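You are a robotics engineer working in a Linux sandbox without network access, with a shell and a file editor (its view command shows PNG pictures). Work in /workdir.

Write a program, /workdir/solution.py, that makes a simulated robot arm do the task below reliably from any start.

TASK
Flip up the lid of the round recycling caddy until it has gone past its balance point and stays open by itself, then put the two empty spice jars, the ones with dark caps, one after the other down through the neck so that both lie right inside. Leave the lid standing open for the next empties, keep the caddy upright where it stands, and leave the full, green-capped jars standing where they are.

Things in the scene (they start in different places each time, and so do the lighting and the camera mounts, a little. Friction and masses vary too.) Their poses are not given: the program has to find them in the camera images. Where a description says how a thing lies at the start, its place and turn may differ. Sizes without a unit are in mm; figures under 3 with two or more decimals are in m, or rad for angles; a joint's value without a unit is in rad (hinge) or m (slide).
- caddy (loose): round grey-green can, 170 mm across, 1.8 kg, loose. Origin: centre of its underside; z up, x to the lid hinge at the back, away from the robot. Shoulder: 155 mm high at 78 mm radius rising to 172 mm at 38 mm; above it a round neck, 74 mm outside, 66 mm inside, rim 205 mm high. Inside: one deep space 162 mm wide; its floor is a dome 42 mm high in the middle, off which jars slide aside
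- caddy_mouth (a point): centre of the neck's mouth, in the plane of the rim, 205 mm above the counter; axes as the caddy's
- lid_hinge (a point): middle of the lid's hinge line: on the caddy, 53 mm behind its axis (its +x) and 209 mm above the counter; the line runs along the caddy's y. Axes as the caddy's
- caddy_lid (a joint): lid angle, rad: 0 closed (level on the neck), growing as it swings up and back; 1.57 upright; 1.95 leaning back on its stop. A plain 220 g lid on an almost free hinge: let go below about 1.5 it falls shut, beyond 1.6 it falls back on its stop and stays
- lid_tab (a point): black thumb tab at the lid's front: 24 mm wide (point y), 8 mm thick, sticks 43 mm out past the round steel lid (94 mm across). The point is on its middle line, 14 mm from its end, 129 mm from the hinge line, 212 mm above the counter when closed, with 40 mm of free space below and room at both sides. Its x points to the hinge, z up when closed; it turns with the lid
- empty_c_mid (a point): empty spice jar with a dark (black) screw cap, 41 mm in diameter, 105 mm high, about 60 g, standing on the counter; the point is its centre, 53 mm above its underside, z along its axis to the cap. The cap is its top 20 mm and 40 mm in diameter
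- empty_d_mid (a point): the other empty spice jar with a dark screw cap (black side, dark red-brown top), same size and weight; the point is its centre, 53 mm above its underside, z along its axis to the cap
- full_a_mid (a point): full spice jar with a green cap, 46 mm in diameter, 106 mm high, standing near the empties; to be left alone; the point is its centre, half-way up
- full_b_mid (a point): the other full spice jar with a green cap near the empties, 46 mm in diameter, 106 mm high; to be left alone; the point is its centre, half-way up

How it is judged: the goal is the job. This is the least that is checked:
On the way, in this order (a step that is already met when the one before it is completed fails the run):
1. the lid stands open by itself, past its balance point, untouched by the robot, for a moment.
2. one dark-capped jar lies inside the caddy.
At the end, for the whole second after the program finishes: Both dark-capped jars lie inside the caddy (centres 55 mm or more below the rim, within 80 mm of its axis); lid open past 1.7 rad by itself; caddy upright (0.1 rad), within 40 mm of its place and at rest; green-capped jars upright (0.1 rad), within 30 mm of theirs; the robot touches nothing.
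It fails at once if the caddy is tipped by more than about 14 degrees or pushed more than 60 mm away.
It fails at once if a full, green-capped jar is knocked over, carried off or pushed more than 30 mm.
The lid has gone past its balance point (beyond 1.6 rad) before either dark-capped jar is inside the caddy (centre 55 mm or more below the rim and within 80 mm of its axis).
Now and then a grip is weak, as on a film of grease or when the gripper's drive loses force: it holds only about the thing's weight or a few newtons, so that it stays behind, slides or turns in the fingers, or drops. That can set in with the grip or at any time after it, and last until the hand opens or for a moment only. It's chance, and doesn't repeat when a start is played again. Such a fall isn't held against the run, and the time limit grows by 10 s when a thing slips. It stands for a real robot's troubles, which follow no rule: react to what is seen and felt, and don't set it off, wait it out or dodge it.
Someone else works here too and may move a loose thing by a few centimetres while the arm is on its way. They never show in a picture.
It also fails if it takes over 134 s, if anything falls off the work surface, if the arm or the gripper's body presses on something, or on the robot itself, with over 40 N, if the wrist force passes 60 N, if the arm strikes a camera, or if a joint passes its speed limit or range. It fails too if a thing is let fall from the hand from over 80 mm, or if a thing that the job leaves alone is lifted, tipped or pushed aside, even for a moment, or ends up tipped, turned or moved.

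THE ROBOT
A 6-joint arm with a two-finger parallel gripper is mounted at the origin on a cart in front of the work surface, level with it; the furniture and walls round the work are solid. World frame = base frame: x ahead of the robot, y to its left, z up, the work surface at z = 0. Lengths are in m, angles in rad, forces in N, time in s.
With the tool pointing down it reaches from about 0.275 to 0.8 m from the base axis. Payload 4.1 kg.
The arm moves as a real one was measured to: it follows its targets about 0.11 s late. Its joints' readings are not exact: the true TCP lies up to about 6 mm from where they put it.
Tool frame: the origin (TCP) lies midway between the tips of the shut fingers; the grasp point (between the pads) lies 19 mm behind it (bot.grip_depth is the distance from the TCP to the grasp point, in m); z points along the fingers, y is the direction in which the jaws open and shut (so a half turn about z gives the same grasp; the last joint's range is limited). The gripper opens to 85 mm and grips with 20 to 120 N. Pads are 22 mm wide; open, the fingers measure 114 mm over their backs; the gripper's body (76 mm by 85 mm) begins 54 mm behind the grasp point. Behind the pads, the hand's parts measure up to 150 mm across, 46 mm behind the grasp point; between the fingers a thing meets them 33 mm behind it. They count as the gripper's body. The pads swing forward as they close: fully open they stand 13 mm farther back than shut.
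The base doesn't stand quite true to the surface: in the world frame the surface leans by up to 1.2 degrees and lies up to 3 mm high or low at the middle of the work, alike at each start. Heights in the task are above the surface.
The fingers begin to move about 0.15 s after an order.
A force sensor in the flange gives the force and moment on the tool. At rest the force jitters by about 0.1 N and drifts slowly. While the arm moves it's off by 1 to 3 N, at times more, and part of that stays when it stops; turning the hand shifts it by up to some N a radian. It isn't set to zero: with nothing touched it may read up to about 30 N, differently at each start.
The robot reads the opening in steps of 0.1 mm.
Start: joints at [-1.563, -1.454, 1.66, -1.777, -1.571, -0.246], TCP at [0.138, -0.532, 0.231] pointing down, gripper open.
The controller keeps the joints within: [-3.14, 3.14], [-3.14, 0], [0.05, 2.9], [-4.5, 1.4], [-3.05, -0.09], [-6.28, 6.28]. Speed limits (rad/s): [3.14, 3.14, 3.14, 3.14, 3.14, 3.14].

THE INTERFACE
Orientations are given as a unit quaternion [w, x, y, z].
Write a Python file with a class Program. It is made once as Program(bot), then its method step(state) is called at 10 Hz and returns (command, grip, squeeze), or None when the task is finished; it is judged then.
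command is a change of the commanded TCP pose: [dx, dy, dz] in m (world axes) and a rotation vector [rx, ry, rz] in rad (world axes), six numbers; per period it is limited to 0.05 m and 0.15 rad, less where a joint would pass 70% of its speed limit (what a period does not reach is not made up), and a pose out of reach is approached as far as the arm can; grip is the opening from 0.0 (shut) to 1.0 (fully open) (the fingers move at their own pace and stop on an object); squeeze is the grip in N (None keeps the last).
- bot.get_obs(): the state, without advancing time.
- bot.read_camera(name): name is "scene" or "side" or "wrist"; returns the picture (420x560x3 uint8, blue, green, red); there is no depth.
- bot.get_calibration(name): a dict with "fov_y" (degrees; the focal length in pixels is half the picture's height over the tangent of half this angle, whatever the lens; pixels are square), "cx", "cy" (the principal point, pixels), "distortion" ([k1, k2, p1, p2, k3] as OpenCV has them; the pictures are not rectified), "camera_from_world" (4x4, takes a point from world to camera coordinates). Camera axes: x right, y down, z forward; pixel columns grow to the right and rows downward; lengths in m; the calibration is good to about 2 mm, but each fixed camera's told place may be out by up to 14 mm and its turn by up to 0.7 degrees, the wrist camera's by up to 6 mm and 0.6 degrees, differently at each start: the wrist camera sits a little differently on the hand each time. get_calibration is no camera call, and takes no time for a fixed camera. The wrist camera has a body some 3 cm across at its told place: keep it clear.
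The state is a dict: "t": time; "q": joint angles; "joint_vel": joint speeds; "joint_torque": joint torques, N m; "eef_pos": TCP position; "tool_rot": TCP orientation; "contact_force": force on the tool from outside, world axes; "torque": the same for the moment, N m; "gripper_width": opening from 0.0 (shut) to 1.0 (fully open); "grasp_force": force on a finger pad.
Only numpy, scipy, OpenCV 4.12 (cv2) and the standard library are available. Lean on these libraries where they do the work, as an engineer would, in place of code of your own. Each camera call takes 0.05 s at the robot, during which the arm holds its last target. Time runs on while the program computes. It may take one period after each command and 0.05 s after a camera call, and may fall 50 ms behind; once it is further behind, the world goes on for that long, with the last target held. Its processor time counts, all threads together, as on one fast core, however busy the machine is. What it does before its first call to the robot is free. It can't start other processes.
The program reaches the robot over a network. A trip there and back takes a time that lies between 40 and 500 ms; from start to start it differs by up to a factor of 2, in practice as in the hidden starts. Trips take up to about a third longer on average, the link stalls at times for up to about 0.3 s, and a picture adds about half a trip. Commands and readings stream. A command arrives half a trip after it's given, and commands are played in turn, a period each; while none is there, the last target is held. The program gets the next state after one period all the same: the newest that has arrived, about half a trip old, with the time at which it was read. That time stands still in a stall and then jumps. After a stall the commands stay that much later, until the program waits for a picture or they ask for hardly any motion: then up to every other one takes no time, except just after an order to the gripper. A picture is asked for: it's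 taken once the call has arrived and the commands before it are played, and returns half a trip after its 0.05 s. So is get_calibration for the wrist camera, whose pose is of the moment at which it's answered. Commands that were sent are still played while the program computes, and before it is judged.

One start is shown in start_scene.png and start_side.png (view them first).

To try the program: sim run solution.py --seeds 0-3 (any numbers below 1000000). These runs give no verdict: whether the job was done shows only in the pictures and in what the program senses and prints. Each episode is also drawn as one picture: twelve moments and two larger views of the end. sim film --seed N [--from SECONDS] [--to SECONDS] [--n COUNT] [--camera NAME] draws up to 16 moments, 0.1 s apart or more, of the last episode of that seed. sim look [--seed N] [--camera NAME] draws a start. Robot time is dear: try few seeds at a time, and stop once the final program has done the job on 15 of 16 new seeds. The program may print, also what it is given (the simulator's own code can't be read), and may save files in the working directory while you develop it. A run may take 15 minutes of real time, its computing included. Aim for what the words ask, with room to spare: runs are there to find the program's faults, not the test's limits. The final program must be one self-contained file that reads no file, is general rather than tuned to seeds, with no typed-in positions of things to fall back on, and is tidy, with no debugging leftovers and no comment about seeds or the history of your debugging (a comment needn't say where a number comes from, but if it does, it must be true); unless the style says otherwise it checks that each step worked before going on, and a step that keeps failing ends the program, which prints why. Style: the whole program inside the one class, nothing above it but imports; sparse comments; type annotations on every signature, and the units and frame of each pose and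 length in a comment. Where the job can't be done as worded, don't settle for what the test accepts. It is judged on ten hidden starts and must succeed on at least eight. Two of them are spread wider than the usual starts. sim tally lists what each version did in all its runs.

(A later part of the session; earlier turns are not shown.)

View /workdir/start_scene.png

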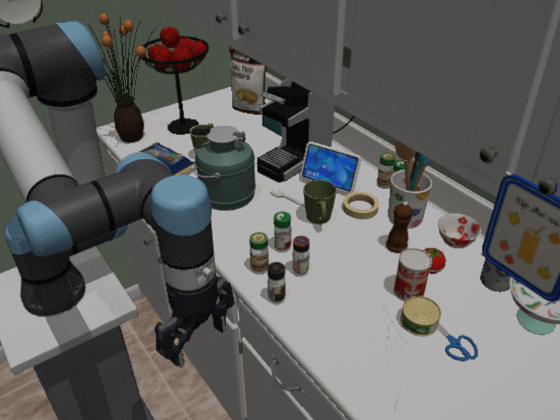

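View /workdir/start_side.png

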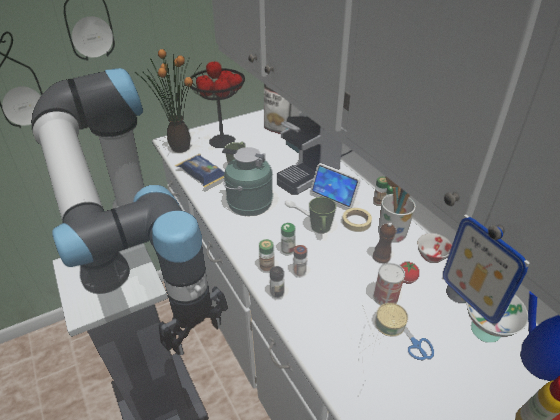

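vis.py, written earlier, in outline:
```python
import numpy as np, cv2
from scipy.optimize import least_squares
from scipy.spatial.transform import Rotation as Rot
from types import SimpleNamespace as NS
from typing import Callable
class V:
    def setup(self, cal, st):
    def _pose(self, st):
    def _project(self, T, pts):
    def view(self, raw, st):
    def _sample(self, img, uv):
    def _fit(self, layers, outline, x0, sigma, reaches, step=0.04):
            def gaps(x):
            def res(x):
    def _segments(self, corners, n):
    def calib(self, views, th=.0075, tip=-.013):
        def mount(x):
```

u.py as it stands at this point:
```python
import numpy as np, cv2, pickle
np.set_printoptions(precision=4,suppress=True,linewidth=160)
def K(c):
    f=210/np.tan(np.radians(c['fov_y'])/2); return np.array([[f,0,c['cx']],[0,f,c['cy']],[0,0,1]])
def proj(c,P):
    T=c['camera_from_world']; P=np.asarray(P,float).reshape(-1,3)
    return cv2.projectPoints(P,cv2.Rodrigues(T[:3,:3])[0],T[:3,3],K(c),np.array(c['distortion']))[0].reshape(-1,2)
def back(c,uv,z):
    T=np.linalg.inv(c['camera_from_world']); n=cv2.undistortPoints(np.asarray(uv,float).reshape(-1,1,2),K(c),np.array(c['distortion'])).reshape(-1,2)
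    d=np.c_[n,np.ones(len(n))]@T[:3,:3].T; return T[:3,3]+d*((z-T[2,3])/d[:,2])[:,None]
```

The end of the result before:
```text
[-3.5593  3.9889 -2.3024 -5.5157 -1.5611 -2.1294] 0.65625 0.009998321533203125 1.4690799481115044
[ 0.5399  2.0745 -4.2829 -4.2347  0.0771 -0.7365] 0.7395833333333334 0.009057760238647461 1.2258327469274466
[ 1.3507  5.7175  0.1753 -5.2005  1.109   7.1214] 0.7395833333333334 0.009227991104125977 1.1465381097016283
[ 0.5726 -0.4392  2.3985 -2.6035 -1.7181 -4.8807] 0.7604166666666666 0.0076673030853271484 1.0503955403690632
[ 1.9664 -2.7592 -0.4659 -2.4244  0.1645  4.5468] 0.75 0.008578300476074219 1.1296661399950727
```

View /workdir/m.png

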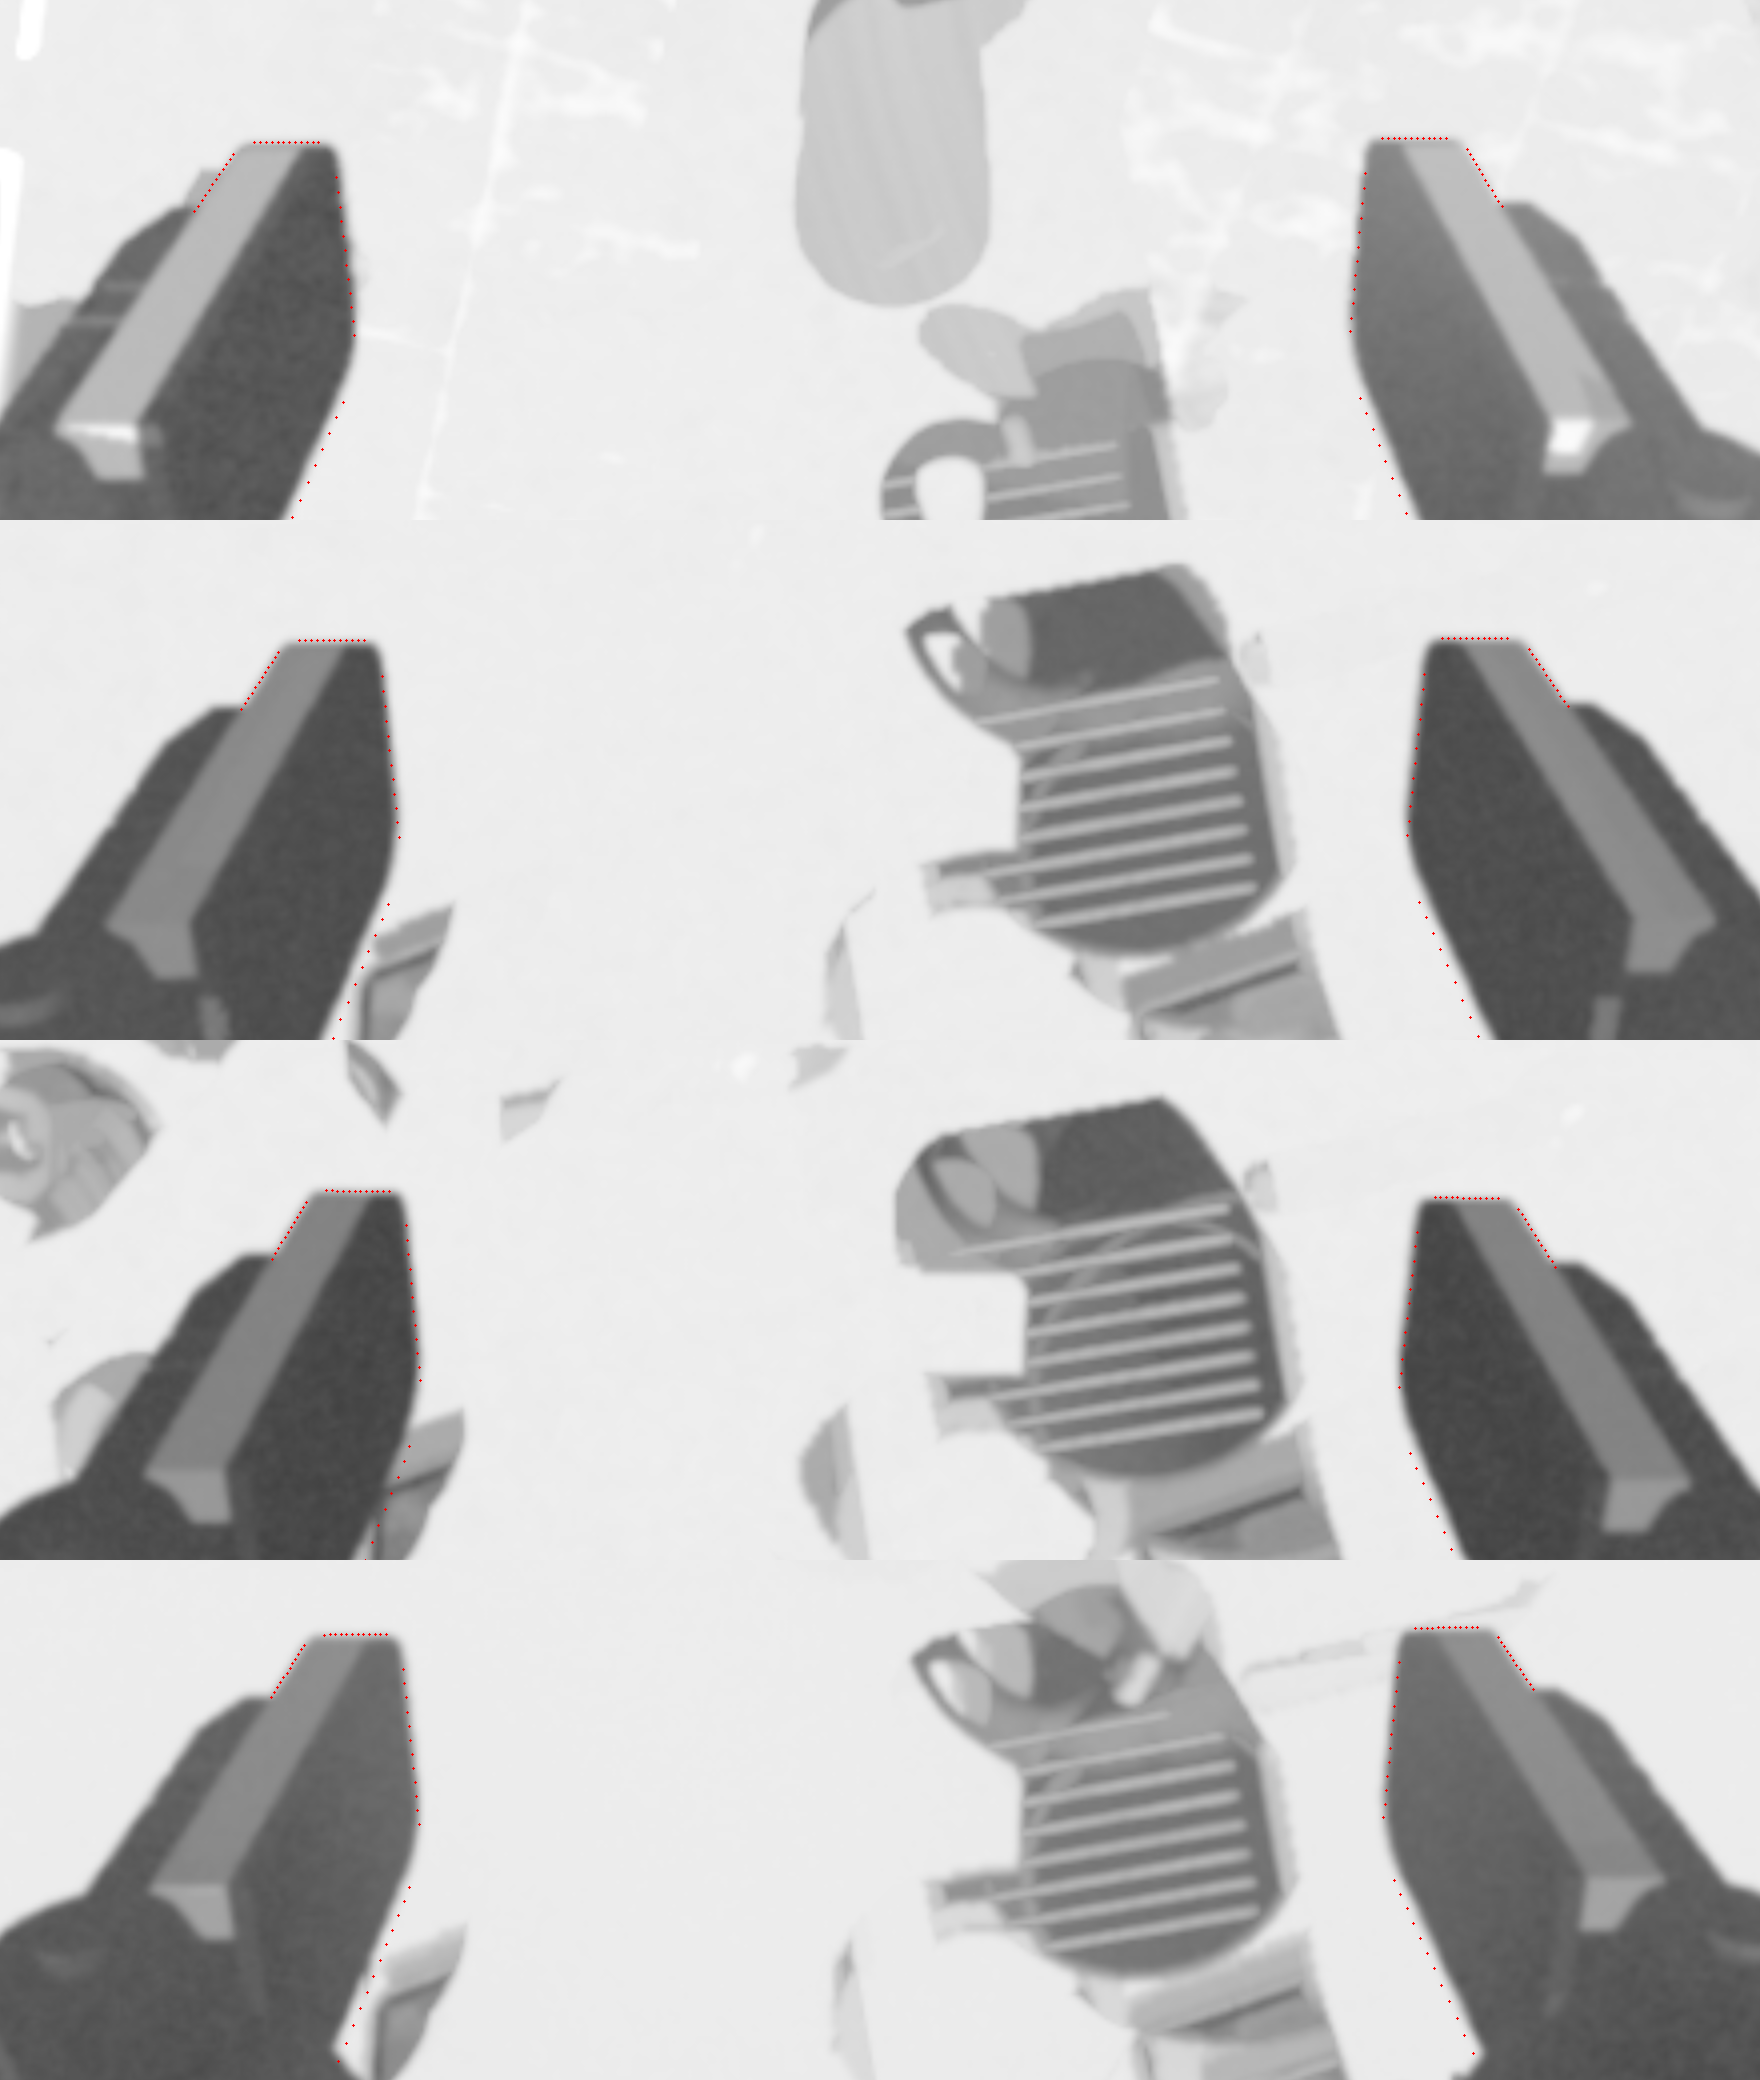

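```bash
cd /workdir; cat >> vis.py <<'E'
    ORG=np.array([0.30,-0.70]); CELL=0.002; SIZE=(280,600)
    def _plan(self, view, img, z):
        G=np.array([[self.CELL,0,self.ORG[0]],[0,self.CELL,self.ORG[1]],[0,0,z],[0,0,1]])
        return cv2.warpPerspective(img.astype(np.float32), self.K@view.T[:3]@G, self.SIZE, flags=cv2.INTER_LINEAR|cv2.WARP_INVERSE_MAP)
    def _share(self, view, mask, z, r0, r1):
        n=int(r1/self.CELL)+1; r=np.hypot(*np.mgrid[-n:n+1,-n:n+1])*self.CELL
        k=((r>=r0)&(r<=r1)).astype(np.float32)
        return cv2.filter2D(self._plan(view,mask*view.valid,z),-1,k/k.sum())
    def _peaks(self, score, least, count):
        score=score.copy(); out=[]
        for _ in range(count):
            _,best,_,at=cv2.minMaxLoc(score)
            if best<least: break
            out.append((self.ORG+np.array(at)*self.CELL,best)); cv2.circle(score,at,int(.03/self.CELL),-1,-1)
        return out
    def _ring(self, view, c, r, ang):
        e=lambda a: c+r*np.c_[np.cos(a),np.sin(a),0*a]
        return self._project(view.T,e(ang)),self._project(view.T,e(ang+.01))
    def teal(self,v): return (v.green>.10)&(v.blue>-.22)&(v.blue<.08)
    def spot_caddy(self,v):
        t=self.teal(v)
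        s=self._share(v,t,.14,0,.08)+self._share(v,(v.green<.08)&(v.light>-1.9),.21,0,.042)*.0+self._share(v,t,.16,.06,.078)-self._share(v,t,.16,.095,.11)*0
        s=self._share(v,t,.155,.055,.08)*self._share(v,v.green<.08,.21,0,.042)
        return self._peaks(s,.1,1)
    def fit_lid(self,views,c0,r=.047):
        ang=np.linspace(0,2*np.pi,90,endpoint=False)
        return self._fit([(v.green,v.valid) for v in views],lambda x:[self._ring(v,x,r,ang) for v in views],c0,np.array([.02,.02,.006]),(16,8,3,3),step=.025)
    def tab(self,v,c):
        yaw=np.radians(np.arange(-85,85.1,1.)); 
        def strip(img,ys):
            x,y=[g.ravel() for g in np.meshgrid(np.linspace(-.087,-.048,14),ys)]
            p=c+np.stack([np.outer(np.cos(yaw),x)-np.outer(np.sin(yaw),y),np.outer(np.sin(yaw),x)+np.outer(np.cos(yaw),y),np.full((len(yaw),len(x)),.006)],-1)
            return self._sample(img,self._project(v.T,p.reshape(-1,3)).reshape(len(yaw),-1,2)).mean(1)
        black=((v.green<.10)&(v.light<-.9)).astype(np.float32)*v.valid
        s=strip(black,np.linspace(-.011,.011,9))-strip(black,[-.018,-.015,.015,.018])
        s=np.convolve(s,np.ones(3)/3,'same')
        return yaw[s.argmax()],s.max()
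    def jar_outline(self,v,top,r=.02,body=.0205):
        a0=np.arctan2(*(top-v.eye)[1::-1]); d=np.hypot(*(top-v.eye)[:2]); h=v.eye[2]-top[2]
        return self._ring(v,top,r,a0+np.linspace(-1,1,48)*(np.pi-np.arccos(min(1,r/max(d,1e-4)))))
    def fit_jar(self,views,top,r=.02,sig=(.01,.01,.004)):
        return self._fit([(v.light,v.valid) for v in views],lambda x:[self.jar_outline(v,x,r) for v in views],top,np.array(sig),(8,4,3),step=.08)
    def spot_jars(self,v):
        green=(v.green>.16)&(v.blue<-.15)
        dark=(v.light<-.95)&(v.green<.1)
        g=self._share(v,green,.106,.014,.022)-self._share(v,green,.106,.030,.036)
        d=self._share(v,dark,.105,0,.019)+.5*self._share(v,dark,.09,0,.019)-self._share(v,dark,.105,.022,.03)-.5
        return self._peaks(g,.3,4),self._peaks(d,.1,6)
E
cat > t2.py <<'E'
from vis import *; from u import *; import glob,time
out=[]
for f in sorted(glob.glob('d/p[2]_*')):
    L=[l for l in pickle.load(open(f,'rb')) if l[0]=='wrist' and l[3]['gripper_width']>.98]
    v=V(); v.setup(L[0][2],L[0][3]); vs=[v.view(l[1],l[3]) for l in L[:3]]
    v.cam_from_tool=v.calib(vs)[0]; vs=[v.view(l[1],l[3]) for l in L]
    print(f,[v.spot_caddy(w) for w in vs[:3]])
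    c=np.r_[v.spot_caddy(vs[2])[0][0],.21]
    for w in vs[2:7]:
        x,q=v.fit_lid([w],c); print('  ',x,round(q,2),v.tab(w,x))
    print('  ',v.fit_lid(vs[2:5],c),v.fit_lid(vs[2:7],c))
    row=[]
    for w in (vs[0],vs[2]):
        g,d=v.spot_jars(w)
        im=np.clip(np.dstack([w.light*80+200,w.green*400+100,-w.blue*300+100]),0,255).astype(np.uint8)
        for kind,c_,r in (('g',g,.023),('d',d,.02)):
            for p,s in c_:
                x,q=v.fit_jar([w],np.r_[p,.105],r); print('    ',kind,p,round(s,2),x,round(q,2))
                for u in v.jar_outline(w,x,r)[0]: cv2.circle(im,tuple(u.round().astype(int)),0,(0,0,255) if kind=='d' else (0,0,0),-1)
        row.append(im)
    row.append(np.dstack([(vs[0].light<-.95)*255,v.teal(vs[0])*255,((vs[0].green>.16)&(vs[0].blue<-.15))*255]).astype(np.uint8))
    out.append(np.hstack(row))
cv2.imwrite('m.png',np.vstack(out))
E
python t2.py
```

View /workdir/m.png

```text
d/p2_213064223.pkl [[(array([ 0.534, -0.096]), 0.2045011669397354)], [(array([ 0.548, -0.136]), 0.15725716948509216)], [(array([0.51 , 0.054]), 0.705452561378479)]]
   [0.5194 0.0611 0.2084] 0.19 (np.float64(-0.24434609527920614), np.float64(0.8350042303403218))
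   [0.51  0.054 0.21 ] 0.0 (np.float64(1.2740903539558606), np.float64(0.031270669773221016))
   [0.5103 0.0551 0.2201] 0.09 (np.float64(-0.3839724354387525), np.float64(0.7605458696683247))
   [0.4997 0.0689 0.2112] 0.11 (np.float64(-0.24434609527920614), np.float64(0.4828462203343709))
   [0.5206 0.059  0.2274] 0.07 (np.float64(0.20943951023931956), np.float64(0.40739967425664264))
   (array([0.5132, 0.0587, 0.2237]), np.float64(0.07468879668049792)) (array([0.5148, 0.0566, 0.2216]), np.float64(0.05542168674698795))
     g [ 0.574 -0.212] 0.99 [ 0.5747 -0.2018  0.1049] 0.23
     g [ 0.602 -0.372] 0.76 [ 0.6043 -0.3648  0.1046] 0.5
     d [ 0.536 -0.318] 0.73 [ 0.532  -0.3095  0.1038] 0.21
     d [ 0.472 -0.262] 0.54 [ 0.4617 -0.2621  0.1052] 0.23
     d [ 0.728 -0.336] 0.5 [ 0.7335 -0.3328  0.1056] 0.2
     d [ 0.716 -0.158] 0.42 [ 0.716 -0.158  0.105] 0.0
     d [ 0.694 -0.136] 0.24 [ 0.694 -0.136  0.105] 0.0
     d [ 0.758 -0.34 ] 0.24 [ 0.758 -0.34   0.105] 0.0
     g [ 0.574 -0.204] 0.88 [ 0.577  -0.2012  0.1044] 0.38
     d [0.444 0.092] 0.62 [0.4498 0.0956 0.1046] 0.04
     d [0.504 0.026] 0.48 [0.5212 0.0162 0.1058] 0.21
     d [0.792 0.092] 0.48 [0.7817 0.099  0.1042] 0.35
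     d [ 0.468 -0.21 ] 0.47 [ 0.475  -0.2139  0.1066] 0.72
     d [0.684 0.07 ] 0.44 [0.6816 0.0727 0.1062] 0.38
     d [0.674 0.126] 0.44 [0.6731 0.1217 0.1039] 0.46
d/p2_213064258.pkl [[(array([ 0.536, -0.064]), 0.22630074620246887)], [(array([ 0.528, -0.136]), 0.11830416321754456)], [(array([0.504, 0.074]), 0.6840916275978088)]]
   [0.5107 0.0769 0.2158] 0.17 (np.float64(-0.5934119456780721), np.float64(0.883427361647288))
   [0.5086 0.0662 0.2102] 0.02 (np.float64(-1.0122909661567112), np.float64(0.011920263369878132))
   [0.5039 0.0794 0.2192] 0.16 (np.float64(-0.6283185307179586), np.float64(0.7428101102511088))
   [0.4951 0.0909 0.2152] 0.14 (np.float64(-0.6108652381980153), np.float64(0.37527126073837275))
   [0.5165 0.076  0.227 ] 0.06 (np.float64(-0.6806784082777885), np.float64(0.6666020552317301))
   (array([0.5103, 0.0833, 0.2068]), np.float64(0.07755102040816327)) (array([0.5054, 0.081 , 0.2197]), np.float64(0.05463182897862233))
     g [ 0.442 -0.17 ] 1.0 [ 0.4354 -0.1639  0.105 ] 0.02
     d [ 0.634 -0.302] 0.75 [ 0.6284 -0.2944  0.104 ] 0.25
     d [ 0.538 -0.348] 0.6 [ 0.5291 -0.3462  0.1047] 0.25
     d [ 0.728 -0.332] 0.43 [ 0.731  -0.3339  0.1055] 0.04
     d [ 0.7   -0.132] 0.27 [ 0.7   -0.132  0.105] 0.0
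     d [ 0.604 -0.296] 0.24 [ 0.5915 -0.2946  0.1039] 0.29
     d [ 0.712 -0.162] 0.24 [ 0.712 -0.162  0.105] 0.0
     g [ 0.442 -0.168] 0.94 [ 0.4446 -0.1614  0.1027] 0.4
     d [0.454 0.148] 0.64 [0.4531 0.1412 0.1044] 0.33
     d [0.478 0.128] 0.62 [0.4739 0.1248 0.1013] 0.5
     d [0.79  0.094] 0.48 [0.7789 0.0999 0.1039] 0.33
     d [0.792 0.156] 0.47 [0.7892 0.1499 0.1044] 0.16
     d [0.682 0.072] 0.43 [0.6809 0.0747 0.105 ] 0.4
     d [0.672 0.128] 0.43 [0.6711 0.1223 0.1046] 0.4
d/p2_213064284.pkl [[(array([ 0.528, -0.05 ]), 0.12102664262056351)], [], [(array([0.57 , 0.136]), 0.5266885161399841)]]
   [0.5513 0.1434 0.2127] 0.17 (np.float64(-1.4660765716752369), np.float64(0.42195249597231543))
   [0.5753 0.1378 0.2173] 0.08 (np.float64(-0.3839724354387525), np.float64(0.9119169314702351))
   [0.56   0.1147 0.2119] 0.18 (np.float64(-0.8028514559173916), np.float64(0.6042196154594421))
   [0.5694 0.1287 0.2148] 0.13 (np.float64(-0.5934119456780721), np.float64(0.8574425180753071))
   [0.5689 0.1326 0.2224] 0.1 (np.float64(-0.5061454830783556), np.float64(0.635780930519104))
   (array([0.5724, 0.1356, 0.2234]), np.float64(0.03636363636363636)) (array([0.57  , 0.1343, 0.2251]), np.float64(0.05759162303664921))
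     g [ 0.592 -0.36 ] 0.94 [ 0.5861 -0.3664  0.1044] 0.33
     g [ 0.464 -0.358] 0.87 [ 0.4644 -0.3492  0.1035] 0.29
     d [ 0.466 -0.268] 0.93 [ 0.4568 -0.261   0.1047] 0.15
     d [ 0.598 -0.174] 0.72 [ 0.5895 -0.1855  0.1041] 0.15
     d [ 0.652 -0.16 ] 0.54 [ 0.6657 -0.158   0.1069] 0.48
     d [ 0.732 -0.334] 0.45 [ 0.732 -0.334  0.105] 0.0
     d [ 0.726 -0.17 ] 0.36 [ 0.726 -0.17   0.105] 0.0
     d [ 0.724 -0.126] 0.36 [ 0.7247 -0.1151  0.1058] 0.25
     d [ 0.598 -0.166] 0.7 [ 0.5904 -0.1601  0.1028] 0.23
     d [0.56 0.2 ] 0.63 [0.5626 0.211  0.1061] 0.27
     d [0.532 0.212] 0.62 [0.531  0.2248 0.1063] 0.27
     d [0.62  0.338] 0.5 [0.62  0.338 0.105] 0.0
     d [0.804 0.16 ] 0.49 [0.804 0.16  0.105] 0.0
     d [0.59  0.278] 0.46 [0.5916 0.2852 0.1059] 0.35
d/p2_213064288.pkl [[(array([ 0.52, -0.09]), 0.16969454288482666)], [], [(array([0.504, 0.09 ]), 0.6651744246482849)]]
   [0.5077 0.0975 0.2157] 0.17 (np.float64(-0.017453292519943295), np.float64(0.8703400293986002))
   [0.512  0.0858 0.2101] 0.02 (np.float64(1.3962634015954636), np.float64(0.021440456310907997))
   [0.5033 0.0962 0.2198] 0.16 (np.float64(-0.017453292519943295), np.float64(0.47033367554346717))
   [0.5088 0.0941 0.2227] 0.19 (np.float64(-0.17453292519943295), np.float64(0.6371546983718872))
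   [0.5133 0.0896 0.2236] 0.09 (np.float64(-0.12217304763960307), np.float64(0.41588385899861646))
   (array([0.5071, 0.1005, 0.2099]), np.float64(0.08016877637130802)) (array([0.5079, 0.0936, 0.2215]), np.float64(0.08737864077669903))
     g [ 0.446 -0.302] 1.0 [ 0.4547 -0.2985  0.1047] 0.27
     g [ 0.452 -0.224] 0.86 [ 0.4444 -0.2176  0.1043] 0.23
     g [0.572 0.056] 0.32 [0.572 0.056 0.105] 0.0
     d [ 0.582 -0.42 ] 0.7 [ 0.5804 -0.4113  0.1036] 0.23
     d [ 0.65  -0.162] 0.53 [ 0.6652 -0.1619  0.108 ] 0.6
     d [ 0.592 -0.198] 0.49 [ 0.5814 -0.1961  0.1039] 0.25
     d [ 0.73  -0.332] 0.4 [ 0.7213 -0.3411  0.1042] 0.21
     d [ 0.558 -0.392] 0.4 [ 0.5584 -0.3823  0.1046] 0.15
     d [ 0.794 -0.278] 0.39 [ 0.8076 -0.2792  0.1071] 0.6
     g [ 0.452 -0.214] 0.65 [ 0.45   -0.1979  0.1038] 0.08
     g [0.486 0.028] 0.41 [0.495  0.0333 0.1059] 0.27
     g [0.518 0.02 ] 0.32 [0.5237 0.0303 0.1064] 0.48
     d [0.43 0.12] 0.67 [0.4318 0.1138 0.1041] 0.27
     d [0.462 0.116] 0.65 [0.4589 0.1195 0.0996] 0.4
     d [0.592 0.1  ] 0.64 [0.5929 0.1031 0.1044] 0.15
     d [ 0.448 -0.174] 0.54 [ 0.4539 -0.1706  0.1056] 0.38
     d [ 0.592 -0.19 ] 0.51 [ 0.5929 -0.1845  0.1047] 0.23
     d [0.61  0.332] 0.5 [0.61  0.332 0.105] 0.0
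```

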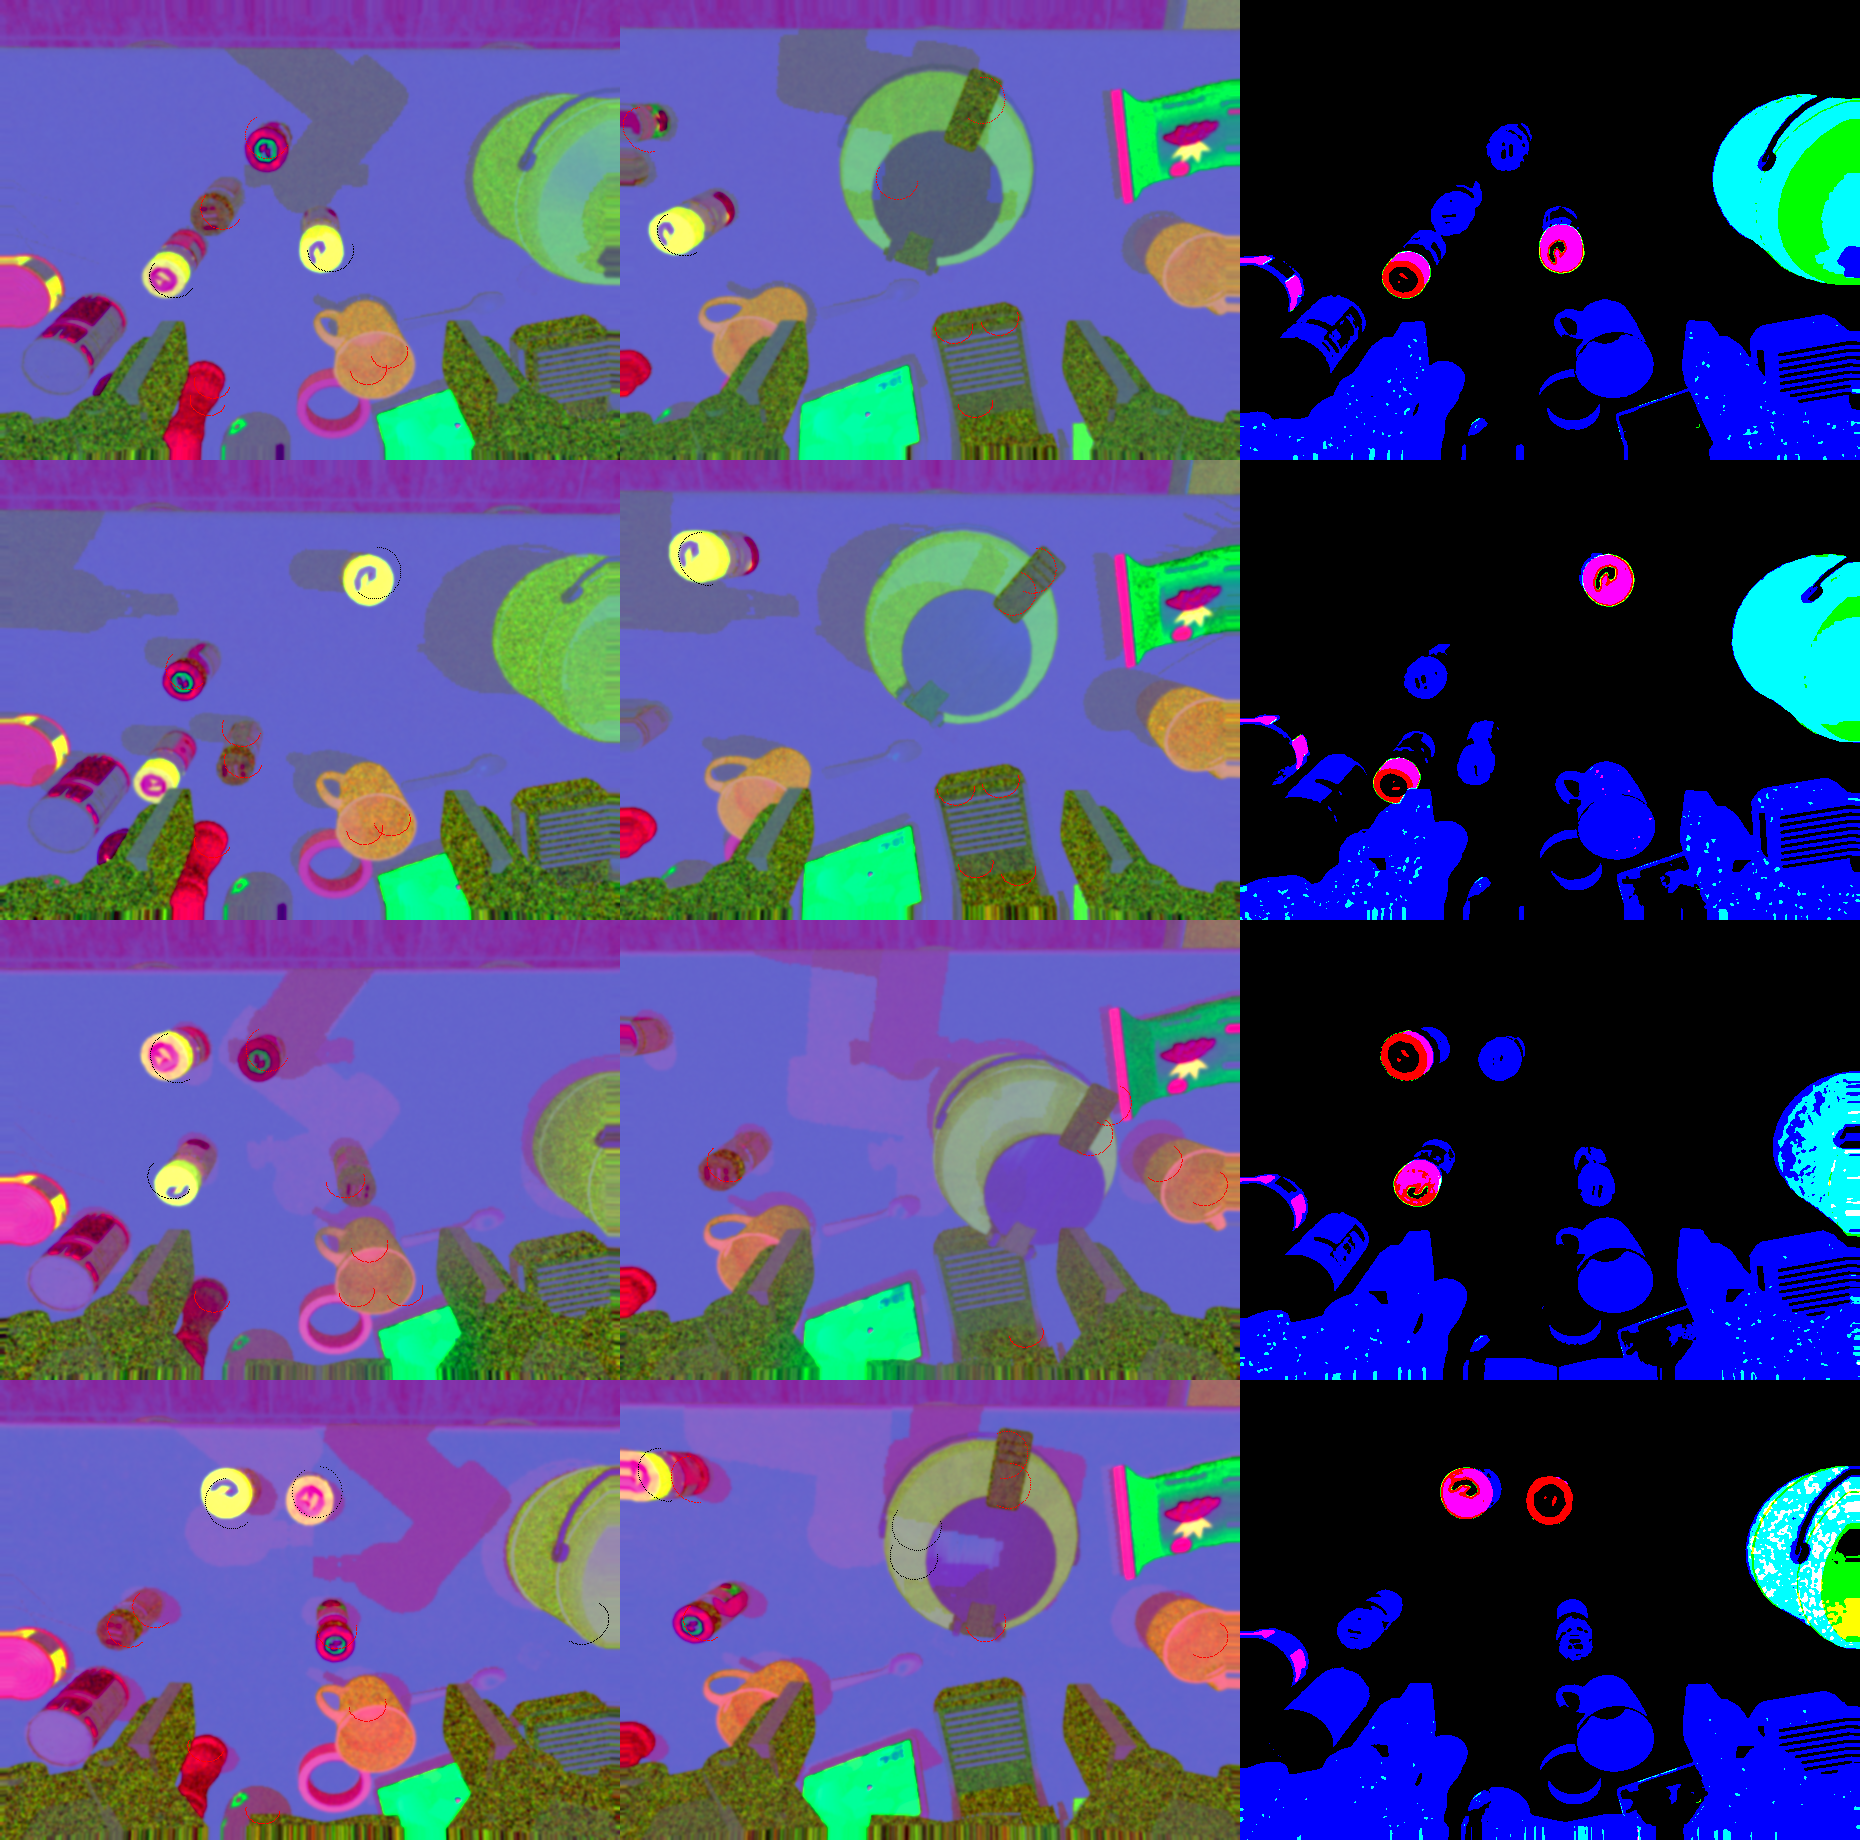

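```bash
cd /workdir; python - <<'E'
s=open('vis.py').read()
s=s.replace("self._project(view.T,e(ang+.01))","self._project(view.T,e(ang-.01))")
a=s.index("    def jar_outline"); b=s.index("    def fit_jar")
s=s[:a]+'''    def jar_outline(self,v,top,r=.02,drop=.018):
        d=np.hypot(*(top-v.eye)[:2]); a0=np.arctan2(*(top-v.eye)[1::-1])
        half=np.pi-np.arccos(min(1,r/max(d,1e-4)))
        ang=a0+np.linspace(-1,1,40)*half
        uv,nx=self._ring(v,top,r,ang)
        if drop:
            z=np.linspace(.004,drop,10)[:,None]*[0,0,1]
            l,rr=[top+r*np.array([np.cos(a),np.sin(a),0])-z for a in (ang[0],ang[-1])]
            e=np.array([0,0,.001])
            uv=np.vstack([uv,self._project(v.T,np.vstack([l,rr]))]); nx=np.vstack([nx,self._project(v.T,np.vstack([l-e,rr+e]))])
        return uv,nx
'''+s[b:]
s=s.replace("def fit_jar(self,views,top,r=.02,","def fit_jar(self,views,top,r=.02,drop=.09,").replace("self.jar_outline(v,x,r)","self.jar_outline(v,x,r,drop)")
s=s.replace("dark=(v.light<-.95)&(v.green<.1)","dark=(v.light<-.85)&(v.green<.1)&((v.blue>-.18)|(v.green<-.1))")
open('vis.py','w').write(s)
E
sed -i 's/v.jar_outline(w,x,r)/v.jar_outline(w,x,r,.09)/; s/for w in (vs\[0\],vs\[2\])/for w in (vs[0],vs[1])/' t2.py; python t2.py
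```

View /workdir/m.png

```text
d/p2_213064223.pkl [[(array([ 0.534, -0.096]), 0.2045011669397354)], [(array([ 0.548, -0.136]), 0.15725716948509216)], [(array([0.51 , 0.054]), 0.705452561378479)]]
   [0.5132 0.053  0.2105] 0.82 (np.float64(-0.3665191429188092), np.float64(0.9051868915557861))
   [0.5125 0.0541 0.2115] 0.82 (np.float64(1.2566370614359172), np.float64(0.025127755478024483))
   [0.5128 0.0537 0.2117] 0.77 (np.float64(-0.3665191429188092), np.float64(0.8557141423225403))
   [0.5133 0.0552 0.2125] 0.47 (np.float64(-0.4014257279586958), np.float64(0.9247161944707234))
   [0.5146 0.0542 0.2114] 0.62 (np.float64(0.19198621771937624), np.float64(0.3913845618565877))
   (array([0.5128, 0.0537, 0.2113]), np.float64(0.7860082304526749)) (array([0.5129, 0.0538, 0.2108]), np.float64(0.5894988066825776))
     g [ 0.574 -0.212] 0.99 [ 0.5791 -0.2107  0.0963] 0.95
     g [ 0.602 -0.372] 0.76 [ 0.6069 -0.3748  0.1001] 0.95
     d [ 0.536 -0.318] 0.71 [ 0.5393 -0.3208  0.1032] 0.93
     d [ 0.472 -0.262] 0.58 [ 0.4743 -0.2635  0.1012] 0.88
     d [ 0.728 -0.336] 0.5 [ 0.7444 -0.3454  0.1077] 0.48
     d [ 0.57  -0.346] 0.3 [ 0.576  -0.3505  0.1015] 0.43
     d [ 0.758 -0.34 ] 0.25 [ 0.7519 -0.3479  0.1046] 0.59
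     d [ 0.546 -0.212] 0.11 [ 0.5463 -0.2132  0.1005] 0.47
     g [ 0.576 -0.21 ] 1.0 [ 0.5798 -0.209   0.0932] 0.87
     g [ 0.604 -0.37 ] 0.85 [ 0.6091 -0.3767  0.0954] 0.85
     d [ 0.526 -0.296] 0.79 [ 0.5274 -0.2984  0.1019] 0.83
     d [ 0.476 -0.26 ] 0.67 [ 0.474  -0.262   0.1018] 0.92
     d [ 0.58  -0.338] 0.28 [ 0.5837 -0.3431  0.0966] 0.37
d/p2_213064258.pkl [[(array([ 0.536, -0.064]), 0.22630074620246887)], [(array([ 0.528, -0.136]), 0.11830416321754456)], [(array([0.504, 0.074]), 0.6840916275978088)]]
   [0.5069 0.0728 0.2124] 0.79 (np.float64(-0.6806784082777885), np.float64(0.9024574359258015))
   [0.5068 0.0731 0.212 ] 0.84 (np.float64(1.2915436464758039), np.float64(0.014129154073695341))
   [0.5073 0.0728 0.2121] 0.78 (np.float64(-0.6806784082777885), np.float64(0.9236111044883728))
   [0.5087 0.074  0.212 ] 0.57 (np.float64(-0.6806784082777885), np.float64(0.7903103033701578))
   [0.5099 0.0726 0.2121] 0.56 (np.float64(-0.7155849933176751), np.float64(0.8537610570589701))
   (array([0.5071, 0.0729, 0.212 ]), np.float64(0.7983539094650206)) (array([0.5073, 0.073 , 0.2115]), np.float64(0.5224586288416075))
     g [ 0.442 -0.17 ] 1.0 [ 0.4418 -0.1696  0.0993] 1.0
     d [ 0.636 -0.304] 0.77 [ 0.6391 -0.3045  0.1018] 0.95
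     d [ 0.538 -0.348] 0.59 [ 0.5413 -0.3516  0.1011] 0.93
     d [ 0.726 -0.332] 0.43 [ 0.7358 -0.3398  0.1065] 0.41
     d [ 0.604 -0.296] 0.32 [ 0.6038 -0.2938  0.1023] 0.42
     d [ 0.612 -0.364] 0.24 [ 0.619  -0.3663  0.1039] 0.47
     d [ 0.756 -0.334] 0.17 [ 0.7503 -0.3457  0.1049] 0.54
     g [ 0.648 -0.38 ] 0.43 [ 0.6545 -0.388   0.0975] 0.6
     g [ 0.446 -0.172] 0.41 [ 0.4427 -0.1701  0.1053] 0.89
     d [ 0.634 -0.3  ] 0.72 [ 0.641  -0.3043  0.1005] 0.8
     d [ 0.54  -0.346] 0.63 [ 0.5426 -0.3525  0.099 ] 0.92
     d [ 0.62  -0.354] 0.18 [ 0.6265 -0.3588  0.0989] 0.24
     d [ 0.606 -0.288] 0.15 [ 0.6045 -0.2885  0.1037] 0.28
     d [ 0.642 -0.43 ] 0.15 [ 0.6427 -0.4295  0.105 ] 0.33
d/p2_213064284.pkl [[(array([ 0.528, -0.05 ]), 0.12102664262056351)], [], [(array([0.57 , 0.136]), 0.5266885161399841)]]
   [0.5753 0.1367 0.2127] 0.65 (np.float64(-0.4188790204786391), np.float64(0.963086982568105))
   [0.5753 0.1377 0.2117] 0.68 (np.float64(-0.4188790204786391), np.float64(0.9374095797538757))
   [0.5755 0.1372 0.2114] 0.65 (np.float64(-0.4188790204786391), np.float64(0.9653998613357543))
   [0.5766 0.1377 0.2117] 0.8 (np.float64(-0.4363323129985824), np.float64(0.9359473188718159))
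   [0.5772 0.1371 0.2125] 0.88 (np.float64(-0.4188790204786391), np.float64(0.9302939772605896))
   (array([0.5754, 0.1373, 0.2118]), np.float64(0.6517857142857143)) (array([0.5763, 0.1376, 0.2111]), np.float64(0.6509186351706037))
     g [ 0.592 -0.36 ] 0.94 [ 0.5966 -0.3625  0.0995] 0.95
     g [ 0.464 -0.358] 0.87 [ 0.4637 -0.3605  0.0969] 0.88
     d [ 0.466 -0.268] 0.92 [ 0.4676 -0.27    0.0995] 0.95
     d [ 0.598 -0.174] 0.74 [ 0.6008 -0.1724  0.1031] 0.97
     d [ 0.73  -0.334] 0.46 [ 0.7454 -0.3429  0.1075] 0.47
     d [ 0.568 -0.18 ] 0.36 [ 0.5797 -0.1791  0.1011] 0.33
     d [ 0.76  -0.336] 0.2 [ 0.7548 -0.3464  0.1049] 0.56
     d [ 0.65  -0.164] 0.18 [ 0.65   -0.1576  0.105 ] 0.28
     g [ 0.594 -0.358] 0.97 [ 0.5979 -0.3648  0.0949] 0.93
     g [ 0.464 -0.356] 0.67 [ 0.4627 -0.3566  0.1052] 0.97
     d [ 0.598 -0.172] 0.75 [ 0.6003 -0.1719  0.1043] 0.95
     d [ 0.47  -0.266] 0.47 [ 0.4669 -0.2692  0.1015] 0.85
     d [ 0.572 -0.328] 0.12 [ 0.5741 -0.3307  0.0964] 0.33
d/p2_213064288.pkl [[(array([ 0.52, -0.09]), 0.16969454288482666)], [], [(array([0.504, 0.09 ]), 0.6651744246482849)]]
   [0.5074 0.0901 0.212 ] 0.81 (np.float64(-0.12217304763960307), np.float64(0.9192165732383727))
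   [0.5068 0.0909 0.2116] 0.82 (np.float64(1.4660765716752369), np.float64(0.034113808224598564))
   [0.5074 0.0905 0.212 ] 0.8 (np.float64(-0.13962634015954636), np.float64(0.6274117032686869))
   [0.5082 0.0912 0.2121] 0.79 (np.float64(-0.17453292519943295), np.float64(0.6770032445589701))
   [0.5092 0.0902 0.2125] 0.71 (np.float64(-0.12217304763960307), np.float64(0.4967964688936869))
   (array([0.5073, 0.0905, 0.2118]), np.float64(0.8016877637130801)) (array([0.5077, 0.0906, 0.2111]), np.float64(0.6930455635491607))
     g [ 0.446 -0.302] 1.0 [ 0.4465 -0.3042  0.094 ] 0.97
     g [ 0.452 -0.224] 0.86 [ 0.4513 -0.2243  0.1031] 1.0
     g [0.572 0.056] 0.32 [0.5722 0.0791 0.1076] 0.63
     d [ 0.582 -0.422] 0.73 [ 0.5851 -0.4245  0.1012] 0.95
     d [ 0.592 -0.198] 0.58 [ 0.5977 -0.1974  0.0992] 0.92
     d [ 0.558 -0.392] 0.46 [ 0.5627 -0.3948  0.1028] 0.3
     d [ 0.73  -0.332] 0.41 [ 0.742  -0.343   0.1071] 0.48
     d [ 0.794 -0.278] 0.4 [ 0.8015 -0.2859  0.1056] 0.15
     d [ 0.562 -0.2  ] 0.2 [ 0.5584 -0.202   0.1023] 0.28
     g [ 0.454 -0.224] 0.39 [ 0.4513 -0.2235  0.105 ] 0.86
     g [ 0.45  -0.298] 0.31 [ 0.446  -0.3008  0.1053] 0.94
     d [ 0.582 -0.414] 0.71 [ 0.5832 -0.4199  0.1082] 0.85
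     d [ 0.594 -0.198] 0.66 [ 0.5978 -0.1963  0.0997] 0.87
     d [ 0.568 -0.382] 0.47 [ 0.5726 -0.3878  0.1021] 0.37
```

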